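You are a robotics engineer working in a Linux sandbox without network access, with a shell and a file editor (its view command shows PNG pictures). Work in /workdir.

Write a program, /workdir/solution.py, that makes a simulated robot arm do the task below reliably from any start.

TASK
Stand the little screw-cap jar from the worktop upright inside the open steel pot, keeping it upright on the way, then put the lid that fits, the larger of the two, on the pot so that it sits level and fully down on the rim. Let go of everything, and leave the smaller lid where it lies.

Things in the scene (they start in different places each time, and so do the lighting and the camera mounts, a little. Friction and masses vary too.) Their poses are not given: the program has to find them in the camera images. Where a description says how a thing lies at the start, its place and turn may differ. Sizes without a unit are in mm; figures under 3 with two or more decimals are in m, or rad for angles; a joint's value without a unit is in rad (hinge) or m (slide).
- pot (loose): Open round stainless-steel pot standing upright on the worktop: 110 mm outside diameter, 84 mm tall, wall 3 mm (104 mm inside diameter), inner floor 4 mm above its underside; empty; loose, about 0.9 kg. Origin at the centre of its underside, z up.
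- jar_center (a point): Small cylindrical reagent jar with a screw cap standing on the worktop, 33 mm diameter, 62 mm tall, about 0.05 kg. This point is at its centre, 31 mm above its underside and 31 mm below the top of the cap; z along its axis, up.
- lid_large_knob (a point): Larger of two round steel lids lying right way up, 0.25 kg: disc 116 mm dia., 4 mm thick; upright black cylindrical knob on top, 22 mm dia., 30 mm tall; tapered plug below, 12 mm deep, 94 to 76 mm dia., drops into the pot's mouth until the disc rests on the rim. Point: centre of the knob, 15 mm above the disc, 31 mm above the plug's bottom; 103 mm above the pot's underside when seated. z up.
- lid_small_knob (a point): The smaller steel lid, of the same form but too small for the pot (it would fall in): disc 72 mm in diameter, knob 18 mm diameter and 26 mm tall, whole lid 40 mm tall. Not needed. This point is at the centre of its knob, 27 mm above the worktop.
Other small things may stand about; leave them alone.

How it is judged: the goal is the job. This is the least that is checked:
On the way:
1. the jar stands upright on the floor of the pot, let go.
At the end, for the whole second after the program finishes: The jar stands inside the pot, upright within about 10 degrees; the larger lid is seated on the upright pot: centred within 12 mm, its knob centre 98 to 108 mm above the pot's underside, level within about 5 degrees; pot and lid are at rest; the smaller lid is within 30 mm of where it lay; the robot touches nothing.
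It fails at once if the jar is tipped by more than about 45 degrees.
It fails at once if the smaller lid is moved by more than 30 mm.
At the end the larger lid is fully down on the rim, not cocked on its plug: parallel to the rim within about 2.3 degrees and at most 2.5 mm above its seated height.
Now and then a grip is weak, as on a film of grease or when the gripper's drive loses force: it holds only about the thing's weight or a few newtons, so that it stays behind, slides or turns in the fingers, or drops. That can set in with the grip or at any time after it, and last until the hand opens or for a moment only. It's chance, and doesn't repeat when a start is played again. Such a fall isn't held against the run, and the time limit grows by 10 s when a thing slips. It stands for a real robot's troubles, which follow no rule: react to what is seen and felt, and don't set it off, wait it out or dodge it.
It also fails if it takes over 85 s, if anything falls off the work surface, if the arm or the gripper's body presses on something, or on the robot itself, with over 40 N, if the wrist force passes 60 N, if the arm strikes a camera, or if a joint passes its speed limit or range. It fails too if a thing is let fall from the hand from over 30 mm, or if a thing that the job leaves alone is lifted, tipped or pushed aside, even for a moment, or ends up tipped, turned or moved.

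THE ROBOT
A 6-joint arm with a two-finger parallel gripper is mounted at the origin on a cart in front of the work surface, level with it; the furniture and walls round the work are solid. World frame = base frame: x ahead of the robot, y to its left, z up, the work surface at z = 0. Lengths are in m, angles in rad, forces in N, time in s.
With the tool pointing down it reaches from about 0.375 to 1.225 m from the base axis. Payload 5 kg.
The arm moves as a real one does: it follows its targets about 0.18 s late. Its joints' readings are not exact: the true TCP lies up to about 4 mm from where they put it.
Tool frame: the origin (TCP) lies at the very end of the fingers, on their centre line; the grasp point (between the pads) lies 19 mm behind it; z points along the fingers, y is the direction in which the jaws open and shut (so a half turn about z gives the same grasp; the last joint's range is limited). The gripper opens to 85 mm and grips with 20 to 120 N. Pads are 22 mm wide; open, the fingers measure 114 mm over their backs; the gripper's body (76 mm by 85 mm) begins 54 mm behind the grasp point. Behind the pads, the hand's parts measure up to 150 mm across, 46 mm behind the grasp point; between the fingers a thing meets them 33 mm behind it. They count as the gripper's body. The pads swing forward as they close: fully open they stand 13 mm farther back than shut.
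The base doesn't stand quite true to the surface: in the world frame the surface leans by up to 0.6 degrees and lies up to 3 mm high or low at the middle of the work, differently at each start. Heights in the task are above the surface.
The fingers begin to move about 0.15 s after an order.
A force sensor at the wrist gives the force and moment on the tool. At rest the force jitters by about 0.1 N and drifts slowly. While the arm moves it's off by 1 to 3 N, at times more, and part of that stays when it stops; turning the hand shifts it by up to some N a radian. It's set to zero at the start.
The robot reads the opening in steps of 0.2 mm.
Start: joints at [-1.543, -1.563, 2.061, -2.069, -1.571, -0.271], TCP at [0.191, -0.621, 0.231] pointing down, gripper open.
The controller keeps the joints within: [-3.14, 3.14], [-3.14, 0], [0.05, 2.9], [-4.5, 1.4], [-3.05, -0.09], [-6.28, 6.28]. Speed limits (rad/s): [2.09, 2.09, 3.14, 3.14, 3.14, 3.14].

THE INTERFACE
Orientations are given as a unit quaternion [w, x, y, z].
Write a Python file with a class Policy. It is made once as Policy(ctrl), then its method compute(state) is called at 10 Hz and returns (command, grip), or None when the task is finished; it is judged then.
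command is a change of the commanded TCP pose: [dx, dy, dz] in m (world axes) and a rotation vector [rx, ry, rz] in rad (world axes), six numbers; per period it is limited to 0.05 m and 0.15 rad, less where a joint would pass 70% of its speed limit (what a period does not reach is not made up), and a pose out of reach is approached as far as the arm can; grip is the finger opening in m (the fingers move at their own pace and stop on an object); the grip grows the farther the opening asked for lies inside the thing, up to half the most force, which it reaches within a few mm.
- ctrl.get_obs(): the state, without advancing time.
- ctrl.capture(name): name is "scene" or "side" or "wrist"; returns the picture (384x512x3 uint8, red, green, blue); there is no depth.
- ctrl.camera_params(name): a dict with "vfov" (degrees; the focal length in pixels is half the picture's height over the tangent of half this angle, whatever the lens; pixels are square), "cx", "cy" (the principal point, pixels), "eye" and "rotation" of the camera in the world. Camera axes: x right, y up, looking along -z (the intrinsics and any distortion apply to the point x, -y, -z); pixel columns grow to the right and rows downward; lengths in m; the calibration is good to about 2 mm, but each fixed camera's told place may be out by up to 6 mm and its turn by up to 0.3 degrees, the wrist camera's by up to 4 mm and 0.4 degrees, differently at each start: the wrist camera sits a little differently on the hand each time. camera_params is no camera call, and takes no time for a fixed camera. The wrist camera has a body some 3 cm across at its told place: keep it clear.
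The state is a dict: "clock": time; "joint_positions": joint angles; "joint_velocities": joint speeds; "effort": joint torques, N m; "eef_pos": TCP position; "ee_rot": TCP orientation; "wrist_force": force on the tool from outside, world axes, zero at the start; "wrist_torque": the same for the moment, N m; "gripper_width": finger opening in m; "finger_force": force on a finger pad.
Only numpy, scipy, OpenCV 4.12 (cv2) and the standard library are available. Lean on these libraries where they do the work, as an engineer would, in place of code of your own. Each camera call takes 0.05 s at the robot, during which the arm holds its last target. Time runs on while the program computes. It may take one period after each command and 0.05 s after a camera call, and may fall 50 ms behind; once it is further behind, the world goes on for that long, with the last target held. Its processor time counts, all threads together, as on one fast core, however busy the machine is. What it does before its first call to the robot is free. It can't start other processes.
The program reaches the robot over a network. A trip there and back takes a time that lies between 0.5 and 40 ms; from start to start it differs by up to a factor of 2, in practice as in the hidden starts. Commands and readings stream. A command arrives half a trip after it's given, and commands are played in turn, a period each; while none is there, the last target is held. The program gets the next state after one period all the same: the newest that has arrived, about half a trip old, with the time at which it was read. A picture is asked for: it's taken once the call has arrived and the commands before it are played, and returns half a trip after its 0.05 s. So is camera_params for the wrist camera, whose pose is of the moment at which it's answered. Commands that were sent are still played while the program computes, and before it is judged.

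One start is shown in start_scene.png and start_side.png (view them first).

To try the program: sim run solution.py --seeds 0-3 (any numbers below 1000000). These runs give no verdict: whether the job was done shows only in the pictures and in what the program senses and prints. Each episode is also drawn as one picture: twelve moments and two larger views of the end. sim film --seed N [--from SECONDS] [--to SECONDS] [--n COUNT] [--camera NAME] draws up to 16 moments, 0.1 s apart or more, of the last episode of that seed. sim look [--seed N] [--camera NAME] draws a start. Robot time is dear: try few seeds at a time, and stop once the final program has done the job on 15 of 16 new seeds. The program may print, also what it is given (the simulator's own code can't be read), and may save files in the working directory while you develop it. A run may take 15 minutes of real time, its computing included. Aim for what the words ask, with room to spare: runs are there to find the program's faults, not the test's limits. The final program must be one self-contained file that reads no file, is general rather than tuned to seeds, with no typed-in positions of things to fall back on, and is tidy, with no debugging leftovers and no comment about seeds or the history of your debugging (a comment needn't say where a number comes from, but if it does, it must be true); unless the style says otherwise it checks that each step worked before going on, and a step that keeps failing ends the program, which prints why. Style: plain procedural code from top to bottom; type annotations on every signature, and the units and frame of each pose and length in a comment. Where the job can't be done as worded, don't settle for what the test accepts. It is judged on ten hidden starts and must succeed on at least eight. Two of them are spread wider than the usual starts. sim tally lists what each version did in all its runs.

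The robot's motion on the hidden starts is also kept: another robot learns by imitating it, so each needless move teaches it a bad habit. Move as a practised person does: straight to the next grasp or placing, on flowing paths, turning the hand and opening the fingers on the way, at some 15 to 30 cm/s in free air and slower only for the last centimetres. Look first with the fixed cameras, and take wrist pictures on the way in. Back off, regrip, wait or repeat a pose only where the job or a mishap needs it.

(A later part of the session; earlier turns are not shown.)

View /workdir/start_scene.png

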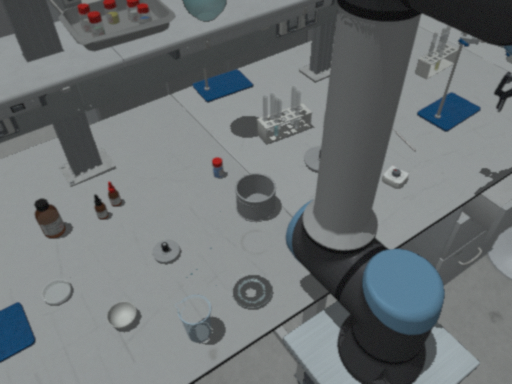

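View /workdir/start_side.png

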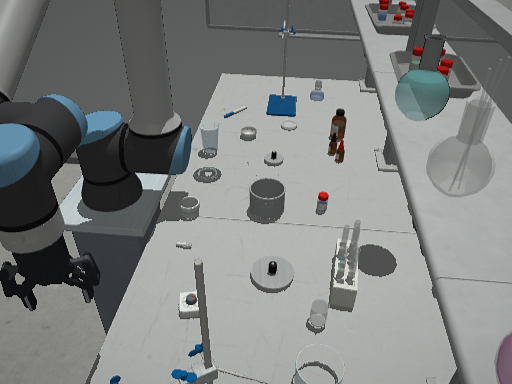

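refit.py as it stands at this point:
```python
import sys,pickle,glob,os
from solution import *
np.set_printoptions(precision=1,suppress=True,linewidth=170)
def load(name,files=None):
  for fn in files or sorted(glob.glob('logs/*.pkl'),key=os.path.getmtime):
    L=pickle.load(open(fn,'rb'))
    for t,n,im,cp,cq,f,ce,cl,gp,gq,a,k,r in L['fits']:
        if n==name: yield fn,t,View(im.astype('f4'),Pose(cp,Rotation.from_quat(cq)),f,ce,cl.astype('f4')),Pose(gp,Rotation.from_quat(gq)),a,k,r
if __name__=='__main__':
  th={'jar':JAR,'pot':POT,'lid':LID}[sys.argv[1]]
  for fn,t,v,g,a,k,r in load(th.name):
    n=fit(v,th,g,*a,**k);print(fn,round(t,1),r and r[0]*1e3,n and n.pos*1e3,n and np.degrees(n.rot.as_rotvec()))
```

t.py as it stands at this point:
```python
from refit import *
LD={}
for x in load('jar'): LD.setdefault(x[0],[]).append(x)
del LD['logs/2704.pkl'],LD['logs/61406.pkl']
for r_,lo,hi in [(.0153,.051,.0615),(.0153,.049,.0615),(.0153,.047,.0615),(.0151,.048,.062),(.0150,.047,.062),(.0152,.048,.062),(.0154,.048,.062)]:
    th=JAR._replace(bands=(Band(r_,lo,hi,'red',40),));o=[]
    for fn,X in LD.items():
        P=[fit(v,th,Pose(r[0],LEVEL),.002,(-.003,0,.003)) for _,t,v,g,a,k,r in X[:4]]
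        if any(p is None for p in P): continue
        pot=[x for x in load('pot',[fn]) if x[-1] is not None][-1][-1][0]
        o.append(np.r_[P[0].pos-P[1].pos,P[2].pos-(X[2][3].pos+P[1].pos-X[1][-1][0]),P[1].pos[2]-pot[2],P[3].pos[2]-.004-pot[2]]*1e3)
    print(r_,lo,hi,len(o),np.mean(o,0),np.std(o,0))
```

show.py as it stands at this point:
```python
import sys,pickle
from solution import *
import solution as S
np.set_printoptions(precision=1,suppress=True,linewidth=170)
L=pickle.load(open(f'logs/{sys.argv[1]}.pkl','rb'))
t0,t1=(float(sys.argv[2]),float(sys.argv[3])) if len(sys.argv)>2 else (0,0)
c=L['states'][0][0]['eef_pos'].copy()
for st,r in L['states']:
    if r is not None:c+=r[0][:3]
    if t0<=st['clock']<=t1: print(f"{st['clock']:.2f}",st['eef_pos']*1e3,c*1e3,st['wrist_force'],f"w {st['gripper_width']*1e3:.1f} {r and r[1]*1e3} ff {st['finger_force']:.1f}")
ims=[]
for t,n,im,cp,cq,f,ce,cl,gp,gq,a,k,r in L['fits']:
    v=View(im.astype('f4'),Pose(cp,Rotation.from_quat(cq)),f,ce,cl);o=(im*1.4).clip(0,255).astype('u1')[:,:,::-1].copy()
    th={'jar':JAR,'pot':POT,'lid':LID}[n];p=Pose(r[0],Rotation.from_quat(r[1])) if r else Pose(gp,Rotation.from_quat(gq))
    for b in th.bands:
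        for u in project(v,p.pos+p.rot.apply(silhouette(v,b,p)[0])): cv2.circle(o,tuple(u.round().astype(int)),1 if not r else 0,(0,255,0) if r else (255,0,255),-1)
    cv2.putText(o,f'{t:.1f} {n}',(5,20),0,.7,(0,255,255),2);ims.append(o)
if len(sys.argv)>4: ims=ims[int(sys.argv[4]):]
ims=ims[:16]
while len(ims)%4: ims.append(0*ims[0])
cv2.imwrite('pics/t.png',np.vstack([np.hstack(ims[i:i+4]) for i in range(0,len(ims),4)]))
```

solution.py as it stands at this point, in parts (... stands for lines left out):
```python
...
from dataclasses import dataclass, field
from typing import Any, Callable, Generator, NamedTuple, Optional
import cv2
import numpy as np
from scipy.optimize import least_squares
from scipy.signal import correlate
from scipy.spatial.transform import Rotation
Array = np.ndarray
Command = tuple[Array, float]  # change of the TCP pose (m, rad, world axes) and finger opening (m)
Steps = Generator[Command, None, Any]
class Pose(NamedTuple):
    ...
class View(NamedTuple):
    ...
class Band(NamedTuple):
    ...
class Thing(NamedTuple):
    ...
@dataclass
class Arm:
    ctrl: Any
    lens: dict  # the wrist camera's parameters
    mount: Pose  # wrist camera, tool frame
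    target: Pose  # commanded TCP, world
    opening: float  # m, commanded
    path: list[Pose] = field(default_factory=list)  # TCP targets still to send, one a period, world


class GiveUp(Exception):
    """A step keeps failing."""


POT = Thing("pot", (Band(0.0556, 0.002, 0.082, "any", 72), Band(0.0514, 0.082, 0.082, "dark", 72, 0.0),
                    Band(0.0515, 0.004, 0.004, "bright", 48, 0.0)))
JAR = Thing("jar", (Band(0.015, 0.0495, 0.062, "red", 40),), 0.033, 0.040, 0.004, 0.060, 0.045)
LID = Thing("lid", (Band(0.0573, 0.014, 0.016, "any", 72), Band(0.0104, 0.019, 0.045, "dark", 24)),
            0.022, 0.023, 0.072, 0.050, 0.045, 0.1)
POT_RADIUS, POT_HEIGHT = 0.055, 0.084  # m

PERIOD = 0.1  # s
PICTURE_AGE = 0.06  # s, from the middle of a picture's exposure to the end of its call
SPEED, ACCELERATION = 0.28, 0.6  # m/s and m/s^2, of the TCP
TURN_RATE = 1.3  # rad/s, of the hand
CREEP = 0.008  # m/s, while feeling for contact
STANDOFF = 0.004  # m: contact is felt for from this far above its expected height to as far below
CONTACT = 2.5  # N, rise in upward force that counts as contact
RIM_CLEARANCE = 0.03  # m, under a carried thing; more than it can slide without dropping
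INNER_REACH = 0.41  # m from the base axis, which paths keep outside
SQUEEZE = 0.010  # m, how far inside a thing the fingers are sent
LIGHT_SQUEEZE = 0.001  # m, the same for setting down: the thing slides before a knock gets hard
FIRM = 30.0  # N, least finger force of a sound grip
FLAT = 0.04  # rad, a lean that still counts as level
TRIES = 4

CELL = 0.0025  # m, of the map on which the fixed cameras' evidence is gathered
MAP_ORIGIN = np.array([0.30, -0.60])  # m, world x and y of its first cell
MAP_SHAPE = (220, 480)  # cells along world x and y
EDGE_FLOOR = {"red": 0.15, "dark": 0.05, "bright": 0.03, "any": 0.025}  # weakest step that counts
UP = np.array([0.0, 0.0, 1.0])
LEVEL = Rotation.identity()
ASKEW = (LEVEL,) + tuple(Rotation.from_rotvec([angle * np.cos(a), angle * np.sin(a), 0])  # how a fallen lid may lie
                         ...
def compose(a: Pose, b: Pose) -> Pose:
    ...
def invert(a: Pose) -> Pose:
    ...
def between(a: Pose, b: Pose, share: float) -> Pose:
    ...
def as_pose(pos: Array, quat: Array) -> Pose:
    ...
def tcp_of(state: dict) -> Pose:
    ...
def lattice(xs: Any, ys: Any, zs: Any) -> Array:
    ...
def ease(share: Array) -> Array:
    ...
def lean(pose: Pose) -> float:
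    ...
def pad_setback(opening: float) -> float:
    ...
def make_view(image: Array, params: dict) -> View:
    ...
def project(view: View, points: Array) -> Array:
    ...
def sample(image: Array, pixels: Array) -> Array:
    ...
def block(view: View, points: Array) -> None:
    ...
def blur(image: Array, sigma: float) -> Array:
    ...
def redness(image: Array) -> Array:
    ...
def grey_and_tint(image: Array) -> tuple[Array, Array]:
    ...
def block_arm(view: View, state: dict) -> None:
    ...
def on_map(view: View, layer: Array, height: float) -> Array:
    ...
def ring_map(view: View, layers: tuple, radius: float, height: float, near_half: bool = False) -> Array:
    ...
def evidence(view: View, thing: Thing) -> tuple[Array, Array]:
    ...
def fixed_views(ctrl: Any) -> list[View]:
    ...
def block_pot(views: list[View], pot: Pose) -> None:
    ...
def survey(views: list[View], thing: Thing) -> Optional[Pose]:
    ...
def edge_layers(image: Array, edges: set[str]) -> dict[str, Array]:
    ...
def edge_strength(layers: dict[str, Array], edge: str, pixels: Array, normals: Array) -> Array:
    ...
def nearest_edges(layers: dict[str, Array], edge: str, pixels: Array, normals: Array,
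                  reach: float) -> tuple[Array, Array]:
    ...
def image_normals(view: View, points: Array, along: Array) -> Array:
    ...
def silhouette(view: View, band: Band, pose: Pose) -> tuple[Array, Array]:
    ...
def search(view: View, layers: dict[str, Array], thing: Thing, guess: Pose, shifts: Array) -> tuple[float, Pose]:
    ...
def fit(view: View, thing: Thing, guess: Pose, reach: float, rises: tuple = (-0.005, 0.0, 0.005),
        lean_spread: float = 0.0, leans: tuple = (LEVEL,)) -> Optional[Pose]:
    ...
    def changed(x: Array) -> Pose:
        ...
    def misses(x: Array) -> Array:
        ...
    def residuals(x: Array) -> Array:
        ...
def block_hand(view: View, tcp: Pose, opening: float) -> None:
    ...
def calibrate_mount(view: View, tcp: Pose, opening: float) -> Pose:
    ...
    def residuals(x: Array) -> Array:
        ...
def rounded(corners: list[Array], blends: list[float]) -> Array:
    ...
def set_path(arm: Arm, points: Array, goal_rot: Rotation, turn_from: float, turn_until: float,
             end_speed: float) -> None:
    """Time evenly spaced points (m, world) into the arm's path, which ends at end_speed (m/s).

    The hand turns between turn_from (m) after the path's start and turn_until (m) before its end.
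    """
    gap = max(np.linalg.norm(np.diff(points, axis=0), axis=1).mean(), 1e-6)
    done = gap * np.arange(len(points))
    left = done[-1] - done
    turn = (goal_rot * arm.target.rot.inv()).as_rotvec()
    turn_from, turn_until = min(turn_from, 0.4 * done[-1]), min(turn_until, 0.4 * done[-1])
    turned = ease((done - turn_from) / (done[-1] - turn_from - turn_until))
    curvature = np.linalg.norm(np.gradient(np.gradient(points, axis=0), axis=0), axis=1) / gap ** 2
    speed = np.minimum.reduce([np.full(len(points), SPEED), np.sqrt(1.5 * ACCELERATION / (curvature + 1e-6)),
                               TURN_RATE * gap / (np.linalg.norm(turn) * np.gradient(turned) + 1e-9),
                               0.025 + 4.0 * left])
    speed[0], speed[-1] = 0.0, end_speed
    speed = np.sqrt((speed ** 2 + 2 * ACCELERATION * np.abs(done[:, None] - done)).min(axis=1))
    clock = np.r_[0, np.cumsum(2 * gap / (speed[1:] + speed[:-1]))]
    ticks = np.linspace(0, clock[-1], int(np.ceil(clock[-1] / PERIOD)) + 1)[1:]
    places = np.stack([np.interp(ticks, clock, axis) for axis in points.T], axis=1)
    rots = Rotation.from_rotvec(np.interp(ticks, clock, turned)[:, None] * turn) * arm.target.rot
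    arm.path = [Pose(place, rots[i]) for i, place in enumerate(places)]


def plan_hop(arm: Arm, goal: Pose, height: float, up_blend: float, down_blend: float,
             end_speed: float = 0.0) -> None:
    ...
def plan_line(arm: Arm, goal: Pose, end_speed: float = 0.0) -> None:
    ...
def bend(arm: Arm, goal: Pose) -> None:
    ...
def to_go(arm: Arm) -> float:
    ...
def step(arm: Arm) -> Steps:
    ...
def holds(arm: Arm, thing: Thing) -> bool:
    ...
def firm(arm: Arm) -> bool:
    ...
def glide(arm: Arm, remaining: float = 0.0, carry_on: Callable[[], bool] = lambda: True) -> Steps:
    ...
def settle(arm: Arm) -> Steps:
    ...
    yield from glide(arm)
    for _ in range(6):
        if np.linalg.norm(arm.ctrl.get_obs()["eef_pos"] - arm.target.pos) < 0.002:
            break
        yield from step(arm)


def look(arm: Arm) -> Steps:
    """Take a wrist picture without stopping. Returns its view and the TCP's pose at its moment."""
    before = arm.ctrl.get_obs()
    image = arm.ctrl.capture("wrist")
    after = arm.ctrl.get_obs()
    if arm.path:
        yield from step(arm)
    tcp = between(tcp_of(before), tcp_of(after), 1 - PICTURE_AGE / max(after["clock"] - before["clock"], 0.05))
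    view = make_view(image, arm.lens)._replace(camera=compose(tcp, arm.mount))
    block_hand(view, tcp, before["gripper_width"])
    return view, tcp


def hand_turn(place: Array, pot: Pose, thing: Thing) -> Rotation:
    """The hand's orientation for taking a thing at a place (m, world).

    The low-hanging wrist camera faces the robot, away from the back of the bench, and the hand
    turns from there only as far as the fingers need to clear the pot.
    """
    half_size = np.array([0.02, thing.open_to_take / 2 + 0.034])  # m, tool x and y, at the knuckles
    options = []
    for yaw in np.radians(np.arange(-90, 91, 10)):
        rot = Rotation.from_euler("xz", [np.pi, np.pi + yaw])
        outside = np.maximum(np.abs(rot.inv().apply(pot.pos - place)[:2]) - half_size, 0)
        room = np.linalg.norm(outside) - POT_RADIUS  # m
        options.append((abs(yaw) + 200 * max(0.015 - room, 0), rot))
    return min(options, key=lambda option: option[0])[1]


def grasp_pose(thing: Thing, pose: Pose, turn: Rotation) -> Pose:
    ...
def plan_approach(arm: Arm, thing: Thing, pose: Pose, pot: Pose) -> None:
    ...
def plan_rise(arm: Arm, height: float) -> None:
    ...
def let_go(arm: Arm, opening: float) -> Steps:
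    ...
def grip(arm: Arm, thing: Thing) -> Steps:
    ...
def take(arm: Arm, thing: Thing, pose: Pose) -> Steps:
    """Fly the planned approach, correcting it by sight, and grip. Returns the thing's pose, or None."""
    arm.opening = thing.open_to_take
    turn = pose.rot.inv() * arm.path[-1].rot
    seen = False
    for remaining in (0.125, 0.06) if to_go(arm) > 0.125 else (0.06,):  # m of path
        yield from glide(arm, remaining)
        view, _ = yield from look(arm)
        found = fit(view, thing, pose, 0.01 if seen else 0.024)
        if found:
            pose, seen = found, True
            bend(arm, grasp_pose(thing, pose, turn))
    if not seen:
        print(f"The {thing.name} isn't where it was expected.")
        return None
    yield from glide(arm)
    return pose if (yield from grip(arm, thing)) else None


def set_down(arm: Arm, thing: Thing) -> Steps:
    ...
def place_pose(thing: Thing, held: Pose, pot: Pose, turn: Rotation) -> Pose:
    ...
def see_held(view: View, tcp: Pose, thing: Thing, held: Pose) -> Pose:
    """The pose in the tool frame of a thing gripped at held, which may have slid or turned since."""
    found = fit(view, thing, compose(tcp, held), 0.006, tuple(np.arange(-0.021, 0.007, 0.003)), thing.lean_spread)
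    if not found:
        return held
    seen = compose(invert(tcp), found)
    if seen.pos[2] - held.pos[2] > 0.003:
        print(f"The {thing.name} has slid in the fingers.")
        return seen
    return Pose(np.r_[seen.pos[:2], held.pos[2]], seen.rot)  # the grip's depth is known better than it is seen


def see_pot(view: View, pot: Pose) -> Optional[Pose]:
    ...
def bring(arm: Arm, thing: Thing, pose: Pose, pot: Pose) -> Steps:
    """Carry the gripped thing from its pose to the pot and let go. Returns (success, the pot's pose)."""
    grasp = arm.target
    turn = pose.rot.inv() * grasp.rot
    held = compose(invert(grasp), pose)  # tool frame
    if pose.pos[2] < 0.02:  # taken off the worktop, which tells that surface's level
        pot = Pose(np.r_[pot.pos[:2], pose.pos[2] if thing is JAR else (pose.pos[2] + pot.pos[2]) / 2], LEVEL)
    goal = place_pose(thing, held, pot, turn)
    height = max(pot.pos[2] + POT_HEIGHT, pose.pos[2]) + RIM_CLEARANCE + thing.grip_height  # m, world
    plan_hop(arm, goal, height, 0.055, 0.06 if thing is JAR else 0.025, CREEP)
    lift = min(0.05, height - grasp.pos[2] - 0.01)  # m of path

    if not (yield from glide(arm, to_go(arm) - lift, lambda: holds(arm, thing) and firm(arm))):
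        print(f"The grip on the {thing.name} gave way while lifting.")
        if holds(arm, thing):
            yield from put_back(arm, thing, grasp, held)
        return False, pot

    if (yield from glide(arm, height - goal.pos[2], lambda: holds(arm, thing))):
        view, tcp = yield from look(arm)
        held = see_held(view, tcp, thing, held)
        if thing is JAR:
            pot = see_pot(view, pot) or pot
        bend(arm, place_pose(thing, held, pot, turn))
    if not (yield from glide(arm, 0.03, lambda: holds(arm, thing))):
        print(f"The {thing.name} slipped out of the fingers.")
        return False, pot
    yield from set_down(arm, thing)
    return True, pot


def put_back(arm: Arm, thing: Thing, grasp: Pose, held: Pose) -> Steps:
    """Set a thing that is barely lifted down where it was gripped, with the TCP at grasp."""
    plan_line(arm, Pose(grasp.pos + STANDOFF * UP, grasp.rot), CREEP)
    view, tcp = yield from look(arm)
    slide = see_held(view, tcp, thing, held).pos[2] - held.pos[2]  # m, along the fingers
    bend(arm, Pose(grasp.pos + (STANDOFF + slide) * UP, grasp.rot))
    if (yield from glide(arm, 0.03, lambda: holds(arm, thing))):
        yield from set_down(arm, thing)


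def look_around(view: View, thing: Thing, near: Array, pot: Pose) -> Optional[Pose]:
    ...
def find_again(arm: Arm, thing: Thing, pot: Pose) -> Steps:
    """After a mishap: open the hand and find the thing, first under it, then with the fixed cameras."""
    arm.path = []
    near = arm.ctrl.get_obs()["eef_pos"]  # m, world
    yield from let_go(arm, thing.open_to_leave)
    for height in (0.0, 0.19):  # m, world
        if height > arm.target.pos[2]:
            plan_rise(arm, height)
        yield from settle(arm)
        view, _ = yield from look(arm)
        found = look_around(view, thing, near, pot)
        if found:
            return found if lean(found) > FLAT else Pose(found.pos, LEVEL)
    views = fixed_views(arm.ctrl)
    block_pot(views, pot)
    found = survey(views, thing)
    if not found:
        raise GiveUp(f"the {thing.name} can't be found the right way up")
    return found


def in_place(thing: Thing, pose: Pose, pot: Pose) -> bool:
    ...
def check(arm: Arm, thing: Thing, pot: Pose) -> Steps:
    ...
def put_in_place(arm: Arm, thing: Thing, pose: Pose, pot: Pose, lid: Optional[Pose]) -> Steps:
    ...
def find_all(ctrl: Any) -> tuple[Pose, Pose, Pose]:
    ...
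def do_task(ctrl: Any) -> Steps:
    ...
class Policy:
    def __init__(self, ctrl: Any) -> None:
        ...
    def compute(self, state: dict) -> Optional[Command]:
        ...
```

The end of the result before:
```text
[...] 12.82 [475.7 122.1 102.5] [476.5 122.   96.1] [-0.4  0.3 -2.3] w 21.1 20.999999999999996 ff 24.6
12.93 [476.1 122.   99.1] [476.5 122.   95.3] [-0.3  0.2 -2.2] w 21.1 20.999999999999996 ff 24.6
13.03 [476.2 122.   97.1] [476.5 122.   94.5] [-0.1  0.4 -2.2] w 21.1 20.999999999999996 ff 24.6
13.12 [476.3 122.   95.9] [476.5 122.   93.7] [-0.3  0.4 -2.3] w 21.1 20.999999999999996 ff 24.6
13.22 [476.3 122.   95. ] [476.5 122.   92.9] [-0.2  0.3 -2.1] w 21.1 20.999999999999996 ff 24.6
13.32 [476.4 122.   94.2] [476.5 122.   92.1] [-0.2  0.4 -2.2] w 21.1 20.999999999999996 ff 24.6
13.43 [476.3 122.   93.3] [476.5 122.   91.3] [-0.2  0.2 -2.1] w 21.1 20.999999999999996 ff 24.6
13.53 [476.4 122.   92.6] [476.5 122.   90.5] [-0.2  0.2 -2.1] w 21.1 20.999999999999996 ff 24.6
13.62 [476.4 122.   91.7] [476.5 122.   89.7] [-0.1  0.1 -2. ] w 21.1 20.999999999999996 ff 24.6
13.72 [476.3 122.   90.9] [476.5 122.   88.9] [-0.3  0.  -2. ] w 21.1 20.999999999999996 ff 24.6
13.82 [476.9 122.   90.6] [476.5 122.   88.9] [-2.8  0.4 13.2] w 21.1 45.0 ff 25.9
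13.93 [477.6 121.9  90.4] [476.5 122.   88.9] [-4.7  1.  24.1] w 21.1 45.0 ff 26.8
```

```bash
cd /workdir; cat > potv.py <<'E'
from refit import *
ims=[]
for fn,t,v,g,a,k,r in load('pot',[f'logs/{x}.pkl' for x in sys.argv[1:]]):
    th=POT
    p=fit(v,th,g,*a,**k) or g;print(fn,t,p.pos*1e3)
    L=edge_layers(v.image,{'any'});o=(v.image*1.5).clip(0,255).astype('u1')[:,:,::-1];o=cv2.resize(o,None,fx=3,fy=3,interpolation=cv2.INTER_CUBIC)
    for b in th.bands:
        P,N=silhouette(v,b,p);px=project(v,p.pos+P);e,f=nearest_edges(L,b.edge,px,N,2.);c=f&(np.linalg.norm(e-px,axis=1)<1);seen=sample(v.clear,px[None])[0]>.99;print(c[seen].mean())
        for u,ok in zip(px,c):cv2.circle(o,tuple((u*3+1).round().astype(int)),2,(0,255,0) if ok else (0,0,255),-1)
    ims.append(o[150:950,350:1250])
cv2.imwrite('pics/t.png',np.vstack([np.hstack(ims[i:i+2]) for i in range(0,len(ims),2)]))
E
python3 potv.py 6529
python3 mkdev.py slide; sim run dev.py --seeds 13
python3 mkdev.py potoff; sim run dev.py --seeds 14
python3 mkdev.py drop "WHO=LID;ZMIN=.12;DIST=.13"; sim run dev.py --seeds 15
python3 mkdev.py drop "WHO=LID;ZMIN=.11;DIST=.012"; sim run dev.py --seeds 16
```

View /workdir/pics/t.png

```text
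logs/6529.pkl 6.1667 [476.4 119.1   1.1]
0.8405797101449275
0.9444444444444444
0.6458333333333334
logs/6529.pkl 8.7333 [475.2 121.8   0.3]
0.7592592592592593
0.9074074074074074
0.45652173913043476
seed 13: ran (17.07 s, 0.18 s of it while the program computed)
  peaks (forces smoothed over 0.04 s; joint_speed as a share of its limit): {'wrist_N': 51.13, 'joint_speed': 0.55}
  printed:
    2.9 jar [572.1, -164.2, -2.3] d=[-5.4  0.8 -2.3] lean 0.0
    3.2 jar [573.5, -162.7, -0.0] d=[1.3 1.5 2.2] lean 0.0
    The grip on the jar gave way while lifting.
    4.7 jar [573.3, -163.1, 16.1] d=[ 0.  -0.5 -1.3] lean 0.1
    5.7 jar [573.0, -163.6, -1.2] d=[-1.1 -0.5 -1.2] lean 0.0
    5.8 jar [572.8, -163.6, -0.7] d=[-0.2 -0.   0.5] lean 0.0
    8.1 jar [534.2, 7.0, 109.7] d=[ 0.  -0.7 -0.5] lean 0.0
    8.1 pot [521.2, 57.1, -0.4] d=[-1.3  2.1  0.4] lean 0.0
    9.9 pot [521.1, 56.7, -0.2] d=[-0.1 -0.4  0.3] lean 0.0
    9.9 jar [522.0, 56.8, 5.2] d=[0.9 0.1 1.5] lean 0.0
    10.9 lid [540.2, 326.1, -2.5] d=[-4.8 -3.9 -2.5] lean 0.0
    11.3 lid [539.6, 327.2, 0.3] d=[-0.7  1.1  2.8] lean 0.0
    14.1 lid [524.6, 92.1, 112.1] d=[ 0.6 -0.  -1.3] lean 0.6
    15.7 lid [521.7, 56.3, 70.8] d=[ 0.6 -0.4 -1.1] lean 0.7
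    Done: the jar stands in the pot and the lid is seated.
    log 2852
seed 13 drawn, picture: /workdir/pics/film_31_13.png
1 run
seed 14: ran (15.17 s, 0.17 s of it while the program computed)
  peaks (forces smoothed over 0.04 s; joint_speed as a share of its limit): {'wrist_N': 21.0, 'joint_speed': 0.48}
  printed:
    3.5 jar [668.8, 27.1, -0.2] d=[-8.7 -2.9 -0.2] lean 0.0
    3.9 jar [670.5, 29.1, 1.7] d=[1.6 2.1 1.8] lean 0.0
    6.1 jar [597.5, 25.9, 110.6] d=[ 0.2 -0.5 -2.2] lean 0.0
    6.1 pot [543.3, 23.8, 0.0] d=[-1.7 -1.2 -1.6] lean 0.0
    8.5 pot [542.6, 24.7, -2.3] d=[-0.7  0.9 -3.2] lean 0.0
    8.5 jar [544.1, 23.7, 2.6] d=[ 1.5 -1.  -0.6] lean 0.0
    9.2 lid [582.1, -145.2, 0.4] d=[-5.4  2.3  0.4] lean 0.0
    9.6 lid [582.2, -146.0, 0.2] d=[ 0.1 -0.8 -0.2] lean 0.0
    12.1 lid [556.7, -2.8, 111.8] d=[ 0.5 -0.3 -1.3] lean 0.1
    13.9 lid [544.7, 26.7, 70.3] d=[-4.8 -5.1 -1.4] lean 0.4
    Done: the jar stands in the pot and the lid is seated.
    log 93279
seed 14 drawn, picture: /workdir/pics/film_32_14.png
1 run
seed 15: ran (22.57 s, 0.56 s of it while the program computed)
  peaks (forces smoothed over 0.04 s; joint_speed as a share of its limit): {'wrist_N': 8.49, 'joint_speed': 0.45}
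  printed:
    4.5 jar [647.2, 303.7, -5.0] d=[ 2.2  8.7 -5. ] lean 0.0
    4.9 jar [646.4, 300.4, -10.0] d=[-0.8 -3.2 -5. ] lean 0.0
    7.9 jar [454.6, 89.4, 110.3] d=[-5.  -0.2  9.2] lean 0.0
    7.9 pot [427.5, 58.1, -5.6] d=[-0.   3.1  4.4] lean 0.0
    10.5 pot [426.0, 59.7, -0.6] d=[-1.5  1.6  7.2] lean 0.0
    10.5 jar [429.6, 58.0, 2.3] d=[ 3.6 -1.7  2.5] lean 0.0
    12.1 lid [592.4, -276.9, -1.2] d=[-0.1  5.6 -1.2] lean 0.0
    12.4 lid [596.1, -277.9, -11.6] d=[  3.7  -1.1 -10.4] lean 0.0
    The lid slipped out of the fingers.
    15.8 lid [484.3, -36.5, -7.5] d=[ 30.8 -43.3   0.5] lean 0.7
    16.6 lid [483.8, -36.5, -6.9] d=[-0.5 -0.   0.6] lean 0.0
    17.0 lid [482.8, -35.1, -8.0] d=[-1.   1.4 -1.1] lean 0.0
    19.2 lid [439.4, 36.0, 108.2] d=[-1.7  0.8  3.7] lean 0.4
    21.2 lid [427.2, 61.0, 66.3] d=[1.2 1.4 2.3] lean 1.0
    Done: the jar stands in the pot and the lid is seated.
    log 7645
seed 15 drawn, picture: /workdir/pics/film_33_15.png
1 run
seed 16: ran (15.04 s, 0.74 s of it while the program computed)
  peaks (forces smoothed over 0.04 s; joint_speed as a share of its limit): {'wrist_N': 25.65, 'joint_speed': 0.51}
  printed:
    3.8 jar [616.2, -48.4, 1.8] d=[-8.8 -3.4  1.8] lean 0.0
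    4.2 jar [617.9, -46.4, 2.0] d=[1.7 2.  0.2] lean 0.0
    6.4 jar [559.8, -37.3, 111.5] d=[-0.8 -0.6 -0.5] lean 0.0
    6.4 pot [518.7, -27.3, 3.1] d=[-3.8  2.7  1.1] lean 0.0
    8.8 pot [518.1, -27.1, 0.5] d=[-0.6  0.1 -2.1] lean 0.0
    8.8 jar [519.8, -27.7, 5.2] d=[ 1.7 -0.6 -0.4] lean 0.0
    9.5 lid [554.9, 120.8, 3.0] d=[-7.6 -1.7  3. ] lean 0.0
    9.9 lid [555.5, 121.7, 2.2] d=[ 0.6  0.9 -0.7] lean 0.0
    12.2 lid [527.5, 5.0, 113.1] d=[ 0.8 -0.2 -2. ] lean 0.6
    13.7 lid [517.6, -27.3, 73.2] d=[-0.5 -0.2 -0.6] lean 0.1
    Done: the jar stands in the pot and the lid is seated.
    log 23397
seed 16 drawn, picture: /workdir/pics/film_34_16.png
1 run
```

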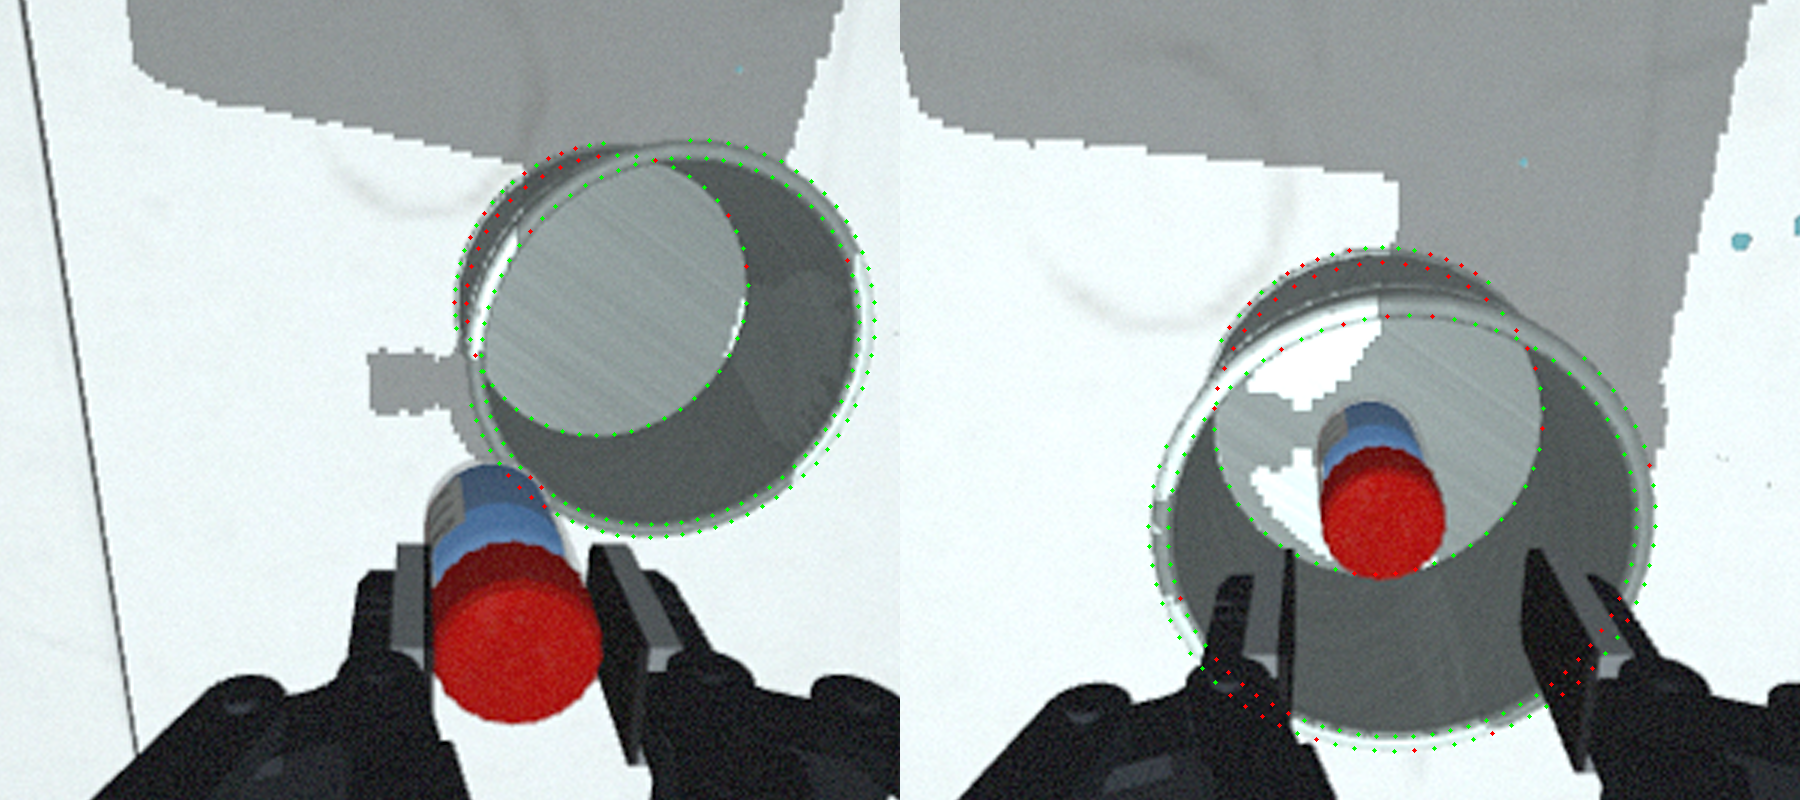

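```bash
cd /workdir; python3 show.py 2852 0 30 | awk '{print}' | grep -B2 -A2 -E ' [0-9]{2}\.[0-9]\] w' | head -50; python3 show.py 7645 4 5.8;python3 show.py 7645 11.7 13.6; python3 - <<'E'
import cv2
im=cv2.imread('/workdir/pics/t.png');t=lambda i:im[i//4*384:i//4*384+384,i%4*512:i%4*512+512]
import numpy as np
c=lambda i:cv2.resize((t(i)[90:320,150:400]*1.3).clip(0,255).astype('u1'),None,fx=2.5,fy=2.5,interpolation=cv2.INTER_CUBIC)
cv2.imwrite('/workdir/pics/t2.png',np.vstack([np.hstack([c(i) for i in r]) for r in ((1,2,4),(7,8,10))]))
E
```

View /workdir/pics/t2.png

```text
5.12 [ 573.5 -162.7   60.9] [ 573.5 -162.7   35.8] [ 0.5  0.1 -0.7] w 32.0 32.0 ff 19.0
5.22 [ 573.5 -162.7   51.3] [ 573.5 -162.7   32. ] [ 0.5  0.3 -0.8] w 32.0 32.0 ff 16.7
5.32 [ 574.6 -163.5   43.8] [ 573.5 -162.7   44.8] [-4.3  3.9 41.1] w 32.2 45.0 ff 21.9
5.42 [ 575.6 -163.9   39.1] [ 573.5 -162.7   44.8] [-3.3  5.1 43.7] w 32.2 45.0 ff 26.4
5.52 [ 574.1 -163.1   40.1] [ 573.5 -162.7   44.8] [-0.1  0.6 -0.3] w 36.9 45.0 ff 0.0
5.62 [ 573.6 -162.7   42.9] [ 573.3 -162.9   42.9] [0.3 0.4 0.5] w 45.1 60.0 ff 0.0
--
8.71 [521.5  57.3  55.6] [521.2  57.7  35.5] [ 0.2  0.2 -0.4] w 32.2 32.0 ff 22.9
8.81 [521.2  57.6  46.4] [521.2  57.7  34.7] [-0.   0.6 -1.2] w 32.2 32.0 ff 22.9
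8.91 [523.3  57.2  41.6] [521.2  57.7  42.6] [-5.7  2.  49.9] w 32.2 45.0 ff 28.3
9.01 [524.1  57.   39.3] [521.2  57.7  42.6] [-5.5  2.6 55.3] w 32.2 45.0 ff 31.0
9.11 [522.3  57.5  40. ] [521.2  57.7  45.6] [-0.4  0.1 -0.2] w 36.9 45.0 ff 0.0
9.21 [521.3  57.7  41.5] [521.2  57.7  54.3] [ 0.5  0.1 -0.1] w 45.1 45.0 ff 0.0
--
14.37 [521.   57.4 106.9] [520.6  56.7  86.9] [ 1.   0.1 -2.7] w 21.1 20.999999999999996 ff 21.8
14.47 [520.6  57.   97.8] [520.6  56.7  86.1] [ 0.5 -0.  -3.3] w 21.1 20.999999999999996 ff 21.8
14.57 [522.1  56.5  92.9] [520.6  56.7  93.9] [-6.9  2.3 48.8] w 21.1 45.0 ff 26.7
14.67 [523.3  56.2  91. ] [520.6  56.7  93.9] [-9.4  4.3 54.6] w 21.1 45.0 ff 28.9
14.77 [521.7  56.5  91.5] [520.6  56.7  96.4] [-0.1  0.5 -0.3] w 25.8 45.0 ff 0.0
14.87 [520.6  56.7  92.8] [520.6  56.7 103.7] [0.3 0.2 0. ] w 40.6 45.0 ff 0.0
4.07 [572.9 147.4 158.4] [606.7 217.7 151.4] [-0.1 -0.2  0.1] w 59.9 60.0 ff 0.0
4.17 [585.3 172.3 156. ] [619.1 242.6 149. ] [ 0.1 -0.1 -0.2] w 59.9 60.0 ff 0.0
4.27 [597.6 197.3 153.7] [630.4 265.5 142.8] [ 0.1 -0.3  0.1] w 59.9 60.0 ff 0.0
4.37 [609.9 222.1 151.2] [638.3 281.4 130.5] [ 0.6 -0.9  0.6] w 59.9 60.0 ff 0.0
4.53 [626.3 255.9 144.7] [643.4 292.1 111.7] [ 0.1 -0.1  0.5] w 59.9 60.0 ff 0.0
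4.63 [633.2 269.8 137.6] [645.7 297.9  88.2] [ 0.6 -0.   1.2] w 59.9 60.0 ff 0.0
4.73 [639.3 282.4 124.2] [646.4 300.6  69.6] [1.4 0.6 1. ] w 59.9 60.0 ff 0.0
4.90 [644.4 294.7  96.1] [646.9 302.4  55.8] [ 0.4 -0.3  0.4] w 59.9 60.0 ff 0.0
5.00 [645.9 298.2  82. ] [646.9 302.5  45.4] [0.4 0.1 0.6] w 59.9 60.0 ff 0.0
5.10 [646.5 300.6  67.4] [646.7 301.6  37.6] [-0.3 -0.3  0.4] w 59.9 60.0 ff 0.0
5.20 [646.8 301.8  54.8] [646.5 300.8  32.3] [ 0.2  0.  -0.3] w 59.9 60.0 ff 0.0
5.30 [646.8 301.8  44.8] [646.4 300.4  30. ] [ 0.3 -0.1 -0.2] w 59.9 60.0 ff 0.0
5.40 [646.6 301.3  37.5] [646.4 300.4  30. ] [ 0.2 -0.4  0.1] w 59.9 23.0 ff 0.0
5.50 [646.4 300.8  33. ] [646.4 300.4  30. ] [-0.1 -0.2 -0.1] w 59.9 23.0 ff 0.0
5.60 [646.3 300.5  30.9] [646.4 300.4  30. ] [-0.1 -0.2 -0.4] w 55.3 23.0 ff 0.0
5.70 [646.4 300.5  30.2] [646.4 300.4  30. ] [-0.  -0.1  0.1] w 40.6 23.0 ff 0.0
5.80 [646.8 300.5  30.4] [646.4 300.4  32.8] [ 0.2 -0.1  3.5] w 31.5 23.0 ff 59.8
11.78 [ 556.4 -204.1  144.3] [ 584.4 -265.3  132.5] [ 0.4 -0.4  0.3] w 50.0 50.0 ff 0.0
11.88 [ 567.8 -228.4  143. ] [ 589.7 -276.5  117.2] [ 0.3 -1.3  1. ] w 50.0 50.0 ff 0.0
12.05 [ 581.2 -257.7  134.9] [ 592.3 -281.4   94.4] [-0.2 -0.6  1.1] w 50.0 50.0 ff 0.0
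12.15 [ 586.2 -268.2  125.9] [ 592.4 -280.5   70.9] [ 0.  -1.1  1.4] w 50.0 50.0 ff 0.0
12.25 [ 590.  -276.1  109.5] [ 592.4 -278.8   53.2] [ 0.3 -1.2  0.8] w 50.0 50.0 ff 0.0
12.42 [ 592.  -279.9   79.1] [ 592.8 -277.6   39.8] [-0.  -1.   0.6] w 50.0 50.0 ff 0.0
12.52 [ 592.5 -279.7   65.2] [ 593.7 -277.2   28.9] [ 0.1 -0.7  0. ] w 50.0 50.0 ff 0.0
12.62 [ 592.7 -278.6   50.9] [ 594.8 -277.6   20.2] [-0.3 -0.2 -0.3] w 50.0 50.0 ff 0.0
12.72 [ 593.2 -277.8   38.4] [ 595.7 -277.8   14.1] [ 0.3  0.3 -0.2] w 50.0 50.0 ff 0.0
12.82 [ 594.  -277.6   28.1] [ 596.1 -277.9   11.4] [ 0.1  0.1 -0.3] w 50.0 50.0 ff 0.0
12.92 [ 594.9 -277.7   20. ] [ 596.1 -277.9   11.4] [-0.  -0.4 -0.5] w 50.0 11.999999999999998 ff 0.0
13.02 [ 595.5 -277.7   14.8] [ 596.1 -277.9   11.4] [ 0.1 -0.3 -0.1] w 50.0 11.999999999999998 ff 0.0
13.12 [ 595.8 -277.8   12.5] [ 596.1 -277.9   11.4] [-0.2 -0.3  0.1] w 45.3 11.999999999999998 ff 0.0
13.22 [ 596.  -277.9   11.7] [ 596.1 -277.9   11.4] [ 0.1 -0.3  0.4] w 30.4 11.999999999999998 ff 0.0
13.32 [ 596.3 -278.1   11.7] [ 596.1 -277.9   14.4] [-1.6  0.4  6.5] w 20.4 11.999999999999998 ff 58.7
13.42 [ 596.3 -278.1   11.8] [ 596.1 -277.9   23.2] [0.2 0.  3.1] w 20.4 11.999999999999998 ff 58.5
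13.52 [ 595.9 -277.7   12.9] [ 596.1 -277.9   37.9] [-0.2 -0.  -4. ] w 20.2 11.999999999999998 ff 58.7
```

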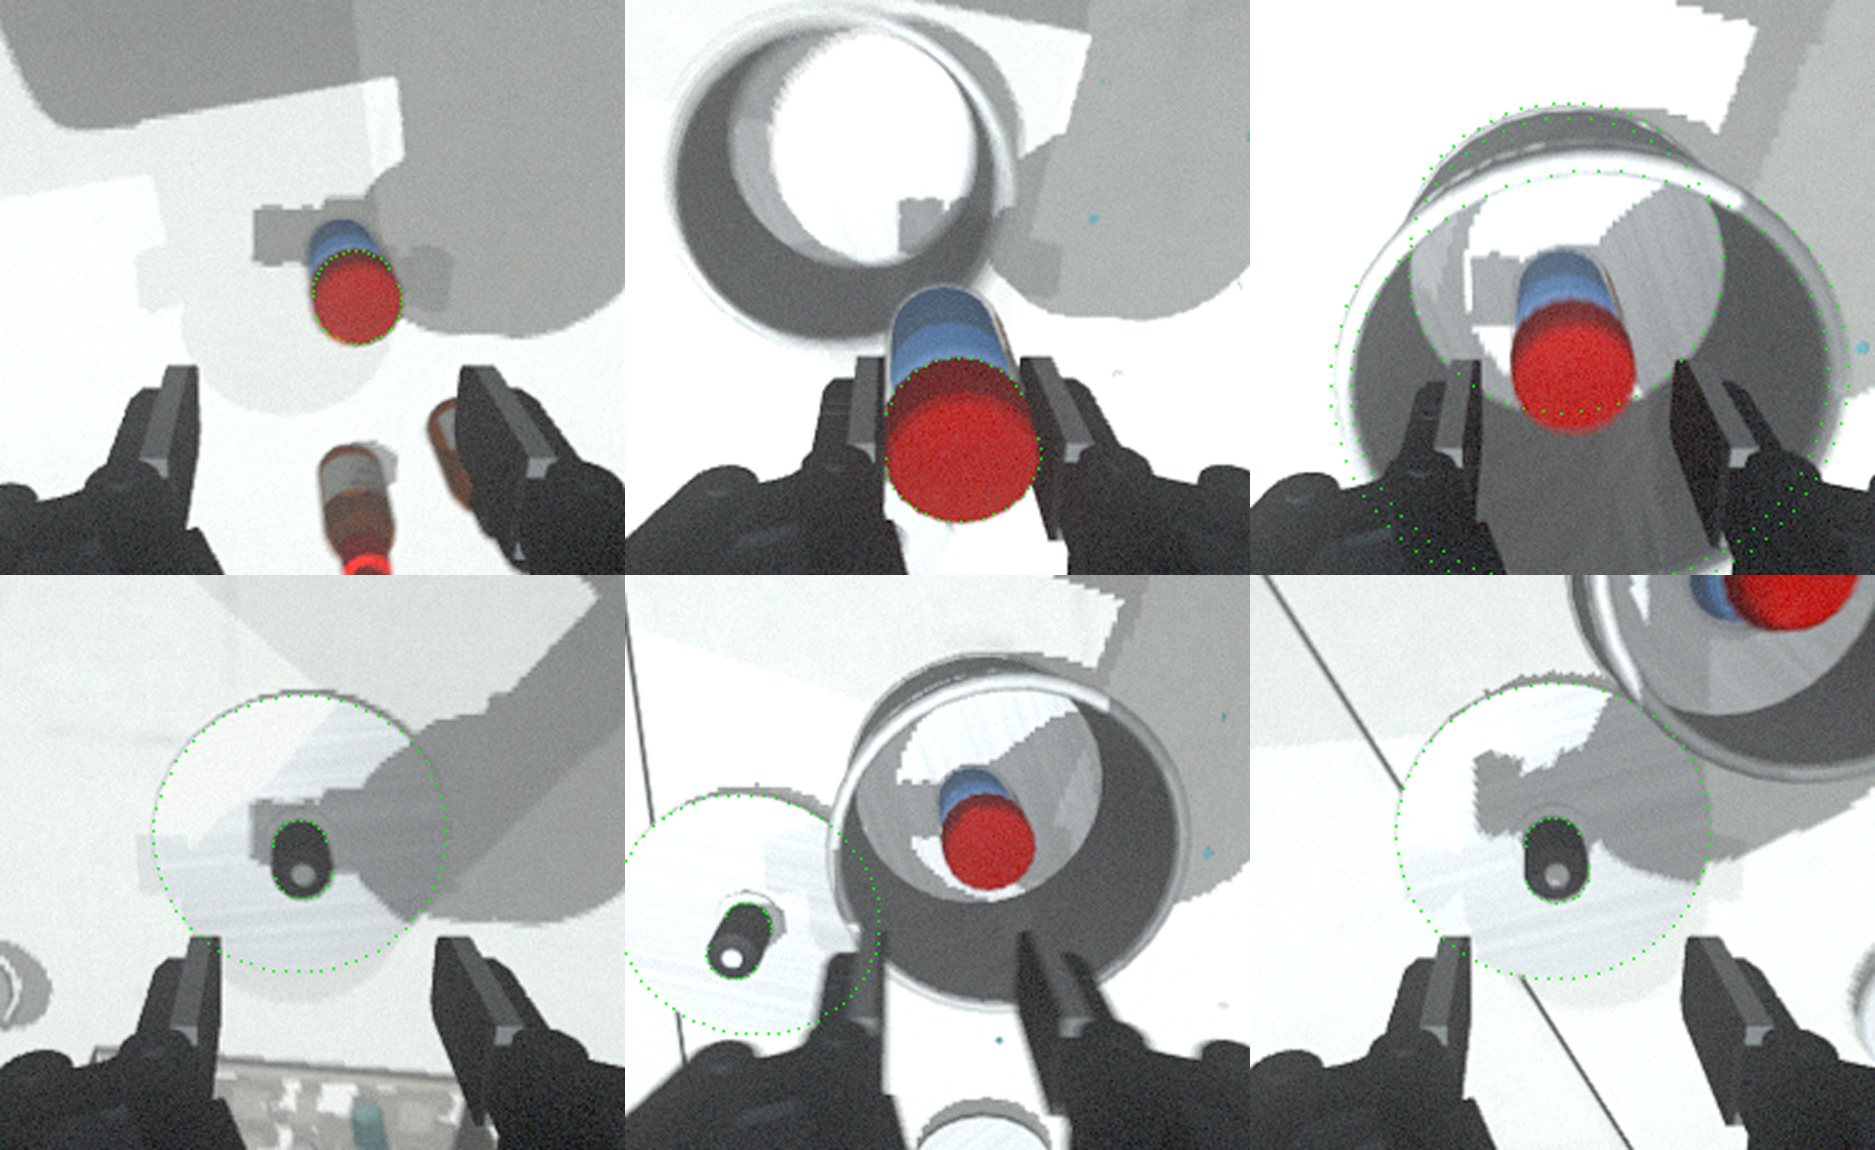

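```bash
cd /workdir; cat > t.py <<'E'
from refit import *
from scipy.interpolate import CubicSpline
for fn in sorted(glob.glob('logs/*.pkl'),key=os.path.getmtime)[2:]:
    S=pickle.load(open(fn,'rb'))['states'];T=np.array([s['clock'] for s,_ in S]);cs=CubicSpline(T,[s['eef_pos'] for s,_ in S]);o=fn
    for th in (JAR,LID):
        X=list(load(th.name,[fn]))[:2];P=[fit(v,th,g,*a,**k).pos for _,t,v,g,a,k,r in X];V=[cs(x[1]-.16,1) for x in X]
        dv=V[0]-V[1];dp=P[0]-P[1];d=dv@dp/(dv@dv+.06**2)
        o+=f'  {th.name} {d*1e3:5.0f}ms res {(dp-dv*d)*1e3} z {P[1][2]*1e3:.1f}->{(P[1]-V[1]*d)[2]*1e3:.1f}'
    X=list(load('pot',[fn]));o+=f' pot z {[round(float(x[-1][0][2]*1e3),1) for x in X if x[-1]]}'
    print(o)
E
python3 t.py
```

```text
logs/53254.pkl  jar    -3ms res [-0.9 -0.6  1.3] z -3.3->-3.9  lid    -2ms res [-0.5  0.1  0.3] z -2.4->-2.8 pot z [-3.9]
logs/33576.pkl  jar    -5ms res [-0.2  0.5 -0.6] z 1.5->0.7  lid    -2ms res [ 0.2 -0.3 -0.4] z -5.8->-6.2 pot z [0.0, -1.6]
logs/31617.pkl  jar    -5ms res [ 0.3  1.3 -1.6] z 1.5->0.7  lid    -7ms res [-0.9 -1.1  1.3] z 1.9->0.5 pot z [3.3, 2.3]
logs/68407.pkl  jar     0ms res [ 0.4  0.5 -0.8] z -1.6->-1.6  lid     2ms res [-0.7  0.6  0.9] z -3.6->-3.1 pot z [-0.3, 0.2]
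logs/89353.pkl  jar   -11ms res [-1.   0.4  0.6] z 0.3->-1.6  lid    -7ms res [-2.   1.1  2.5] z 2.7->1.4 pot z [1.3, -0.5]
logs/55404.pkl  jar   -11ms res [-0.8 -1.   1.4] z 2.0->0.3  lid    -9ms res [ 2.8 -1.4 -2.7] z 1.6->-0.2 pot z [3.0, 2.2]
logs/18398.pkl  jar     3ms res [-0.3  0.   0.3] z -3.4->-2.8  lid     1ms res [ 0.6 -0.2 -0.5] z -4.1->-3.9 pot z [-0.3, -0.2]
logs/73323.pkl  jar    -7ms res [ 0.7  0.7 -1.5] z -2.9->-4.1  lid    -7ms res [ 1.7  1.4 -2.5] z -3.0->-4.3 pot z [0.0, -2.3]
logs/69489.pkl  jar   -11ms res [-1.4 -1.4  2.2] z 1.5->-0.3  lid    -3ms res [ 0.9 -0.1 -0.4] z 0.6->-0.0 pot z [2.3, 1.2]
logs/69957.pkl  jar    -7ms res [ 2.4  3.8 -4.8] z -5.8->-7.0  lid     0ms res [ 0.4  0.7 -0.3] z -6.5->-6.5 pot z [-5.4, -3.4]
logs/6529.pkl  jar   -11ms res [-1.6 -0.9  1.8] z 2.7->0.9  lid     1ms res [-0.4  0.4 -0.5] z -5.4->-5.2 pot z [1.1, 0.3]
logs/2852.pkl  jar   -13ms res [ 0.1  0.1 -0.5] z -0.0->-2.3  lid   -10ms res [ 0.9  0.7 -1.2] z 0.3->-1.6 pot z [-0.4, -0.2]
logs/93279.pkl  jar   -14ms res [-0.2 -0.3 -0. ] z 1.7->-0.7  lid    -2ms res [-0.   0.5  0.5] z 0.2->-0.1 pot z [0.0, -2.3]
logs/7645.pkl  jar    27ms res [-1.  -0.2  1.5] z -10.0->-5.7  lid    19ms res [-5.2  4.3  7.3] z -11.6->-8.0 pot z [-5.6, -0.6]
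logs/23397.pkl  jar    -9ms res [-0.7 -0.7  1. ] z 2.0->0.4  lid    -1ms res [-0.5 -0.7  0.9] z 2.2->2.0 pot z [3.1, 0.5]
```

```bash
cd /workdir; python3 - <<'E'
s=open('solution.py').read()
def rep(a,b):
    global s
    assert s.count(a)==1,a
    s=s.replace(a,b)
rep("PICTURE_AGE = 0.06  # s, from the middle of a picture's exposure to the end of its call\n","")
rep("    path: list[Pose] =","    picture_age: float = 0.056  # s, from the moment a wrist picture shows to the end of its call\n    path: list[Pose] =")
rep("LIGHT_SQUEEZE = 0.001 ","LIGHT_SQUEEZE = 0.0007 ")
rep("0.022, 0.023, 0.072","0.022, 0.025, 0.072")
rep("0.033, 0.040, 0.004","0.033, 0.041, 0.004")
a=s.index('def look(');b=s.index('def hand_turn')
s=s[:a]+'''def look(arm: Arm) -> Steps:
    """Take a wrist picture without stopping. Returns its view, and the TCP's pose and velocity (m/s, world)."""
    before = arm.ctrl.get_obs()
    image = arm.ctrl.capture("wrist")
    after = arm.ctrl.get_obs()
    if arm.path:
        yield from step(arm)
    span = max(after["clock"] - before["clock"], 0.05)  # s
    tcp = between(tcp_of(before), tcp_of(after), 1 - arm.picture_age / span)
    view = make_view(image, arm.lens)._replace(camera=compose(tcp, arm.mount))
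    block_hand(view, tcp, before["gripper_width"])
    return view, tcp, (after["eef_pos"] - before["eef_pos"]) / span


def timing_error(shift: Array, velocity_change: Array) -> float:
    """How much older (s) than assumed the wrist pictures are.

    It shows as a shift (m) of a standing thing between two pictures taken at different velocities (m/s).
    """
    return float(np.clip(shift @ velocity_change / (velocity_change @ velocity_change + 0.06 ** 2), -0.03, 0.03))


'''+s[b:]
s=s.replace("view, _ = yield from look","view, _, _ = yield from look").replace("view, tcp = yield from look","view, tcp, _ = yield from look")
a=s.index('    seen = False\n');b=s.index('''        print(f"The {thing.name} isn't where''')
s=s[:a]+'''    seen_at = None  # the TCP's velocity (m/s, world) when the thing was last seen
    for remaining in (0.125, 0.05) if to_go(arm) > 0.125 else (0.05,):  # m of path
        yield from glide(arm, remaining)
        view, _, velocity = yield from look(arm)
        found = fit(view, thing, pose, 0.024 if seen_at is None else 0.012)
        if found:
            late = 0.0 if seen_at is None else timing_error(found.pos - pose.pos, velocity - seen_at)
            arm.picture_age += late
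            pose, seen_at = Pose(found.pos - late * velocity, found.rot), velocity
            bend(arm, grasp_pose(thing, pose, turn))
    if seen_at is None:
'''+s[b:]
rep('''> 0.003:
        print(f"The {thing.name} has slid''','''> 0.004:
        print(f"The {thing.name} has slid''')
rep("    return Pose(np.r_[seen.pos[:2], held.pos[2]], seen.rot)  # the grip's depth is known better than it is seen",
"    return Pose(np.r_[seen.pos[:2], (seen.pos[2] + held.pos[2]) / 2], seen.rot)  # two estimates of one depth")
rep("0.025 + 4.0 * left","0.025 + 3.5 * left")
open('solution.py','w').write(s)
E
python3 mkdev.py slide; sim run dev.py --seeds 15
python3 mkdev.py drop "WHO=LID;ZMIN=.11;DIST=.075"; sim run dev.py --seeds 17-18
python3 mkdev.py drop "WHO=JAR;ZMIN=.045;DIST=1"; sim run dev.py --seeds 19
```

```text
seed 15: stopped at 8.51 s: the arm or the gripper's body pressed on something with over 40 N (gripper body on pot_c12) (8.51 s, 0.2 s of it while the program computed)
  peaks (forces smoothed over 0.04 s; joint_speed as a share of its limit): {'wrist_N': 23.98, 'joint_speed': 0.45}
  printed:
    4.5 jar [657.5, 309.9, -29.1] d=[ 12.5  14.9 -29.1] lean 0.0
    4.9 jar [657.7, 302.2, -30.3] d=[ 0.2 -7.6 -1.2] lean 0.0
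    7.8 jar None
    7.8 pot [431.2, 58.3, -15.8] d=[3.7 3.3 9.5] lean 0.0
seed 15 drawn, picture: /workdir/pics/film_35_15.png
1 run
seed 17: ran (28.37 s, 3.05 s of it while the program computed)
  peaks (forces smoothed over 0.04 s; joint_speed as a share of its limit): {'wrist_N': 20.88, 'joint_speed': 0.47}
  printed:
    4.5 jar [509.9, 246.4, 3.7] d=[-5.1 -3.6  3.7] lean 0.0
    5.0 jar [510.4, 246.5, 4.2] d=[0.4 0.1 0.5] lean 0.0
    7.9 jar [540.1, -19.2, 112.4] d=[-0.9 -0.6 -1.1] lean 0.0
    7.9 pot [542.7, -61.5, 0.9] d=[-2.3  1.  -2.9] lean 0.0
    10.4 pot [543.0, -62.4, 1.6] d=[ 0.3 -0.9 -0.8] lean 0.0
    10.4 jar [543.6, -61.4, 7.1] d=[0.6 1.  1.2] lean 0.0
    11.4 lid [602.8, 187.6, 3.4] d=[-7.2  0.1  3.4] lean 0.0
    11.9 lid [603.1, 187.5, 1.4] d=[ 0.4 -0.2 -2. ] lean 0.0
    The grip on the lid gave way while lifting.
    13.2 lid [602.7, 187.5, 1.1] d=[-0.2  0.2 -7.9] lean 0.5
    The lid has slid in the fingers.
    13.9 lid [602.4, 187.6, 1.6] d=[-0.8  0.3 -0.5] lean 0.6
    14.1 lid [602.5, 187.5, 1.7] d=[ 0.  -0.1  0.1] lean 0.0
    16.9 lid None
    The lid slipped out of the fingers.
    17.3 lid None
    18.2 lid None
    18.6 lid None
    19.8 lid None
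    20.3 lid None
    20.6 lid None
    21.6 lid [563.0, 65.3, 3.4] d=[-7.   0.3  3.4] lean 0.0
    22.0 lid [563.7, 66.1, 1.3] d=[ 0.8  0.8 -2.1] lean 0.0
    24.5 lid [548.0, -37.1, 112.3] d=[ 0.5  0.2 -1.8] lean 0.5
    27.0 lid [544.1, -62.7, 71.1] d=[ 1.1 -0.3 -2.7] lean 0.6
    Done: the jar stands in the pot and the lid is seated.
    log 45195
seed 18: stopped at 17.57 s: the arm or the gripper's body pressed on something with over 40 N (gripper body on pot_c9) (17.57 s, 2.9 s of it while the program computed)
  peaks (forces smoothed over 0.04 s; joint_speed as a share of its limit): {'wrist_N': 73.64, 'joint_speed': 0.46}
  printed:
    4.9 jar [638.7, 159.2, 1.5] d=[-3.8 -0.8  1.5] lean 0.0
    5.4 jar [638.5, 159.0, 2.5] d=[-0.2 -0.2  1. ] lean 0.0
    7.8 jar [519.3, 72.8, 115.9] d=[-1.2 -0.6  0.6] lean 0.0
    7.8 pot [470.4, 39.2, 2.1] d=[-2.1 -0.8 -0.1] lean 0.0
    10.5 pot [470.5, 39.8, 1.4] d=[ 0.1  0.6 -0.7] lean 0.0
    10.5 jar [472.6, 39.1, 5.7] d=[ 2.1 -0.7 -0.1] lean 0.0
    11.2 lid [631.7, 43.3, 2.6] d=[-5.8 -4.2  2.6] lean 0.0
    11.6 lid [632.2, 42.9, 0.3] d=[ 0.5 -0.3 -2.4] lean 0.0
    14.1 lid None
    The lid slipped out of the fingers.
    14.6 lid None
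    15.4 lid None
    16.2 lid [470.9, 29.7, 13.9] d=[ -7.2 -10.3  12.6] lean 25.3
    16.5 lid [470.9, 29.7, 14.2] d=[-0.   0.1  0.3] lean 25.3
    17.3 lid None
seed 17 drawn, picture: /workdir/pics/film_37_17.png
seed 18 drawn, picture: /workdir/pics/film_37_18.png
2 run
seed 19: ran (19.7 s, 0.1 s of it while the program computed)
  peaks (forces smoothed over 0.04 s; joint_speed as a share of its limit): {'wrist_N': 46.69, 'joint_speed': 0.47}
  printed:
    3.7 jar [721.1, 20.3, -13.8] d=[  3.6   2.8 -13.8] lean 0.0
    4.1 jar [712.8, 14.5, -0.8] d=[-8.3 -5.8 13. ] lean 0.0
    The grip on the jar gave way while lifting.
    5.4 jar [715.2, 14.8, 1.3] d=[ 2.8  0.3 -6.4] lean 0.0
    The jar has slid in the fingers.
    6.0 jar [712.5, 16.8, 0.8] d=[-1.9  2.6  0.4] lean 0.0
    6.2 jar [712.3, 16.9, 1.1] d=[-0.2  0.1  0.3] lean 0.0
    8.9 jar [501.7, 35.4, 110.5] d=[ 0.1 -0.4 -1. ] lean 0.0
    8.9 pot None
    11.4 pot [454.5, 43.2, -1.6] d=[-3.   3.2 -2.7] lean 0.0
    11.4 jar [460.1, 39.6, 2.7] d=[ 5.6 -3.6 -1.1] lean 0.0
    12.6 lid [472.1, 328.2, 1.2] d=[-2.9 -1.8  1.2] lean 0.0
    13.1 lid [472.5, 326.9, 1.2] d=[ 0.4 -1.3 -0. ] lean 0.0
    15.9 lid [457.6, 72.0, 111.5] d=[ 0.8  0.  -2.1] lean 0.4
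    18.4 lid [454.7, 43.0, 70.4] d=[ 0.3 -0.2 -2.5] lean 0.1
    Done: the jar stands in the pot and the lid is seated.
    log 16084
seed 19 drawn, picture: /workdir/pics/film_38_19.png
1 run
```

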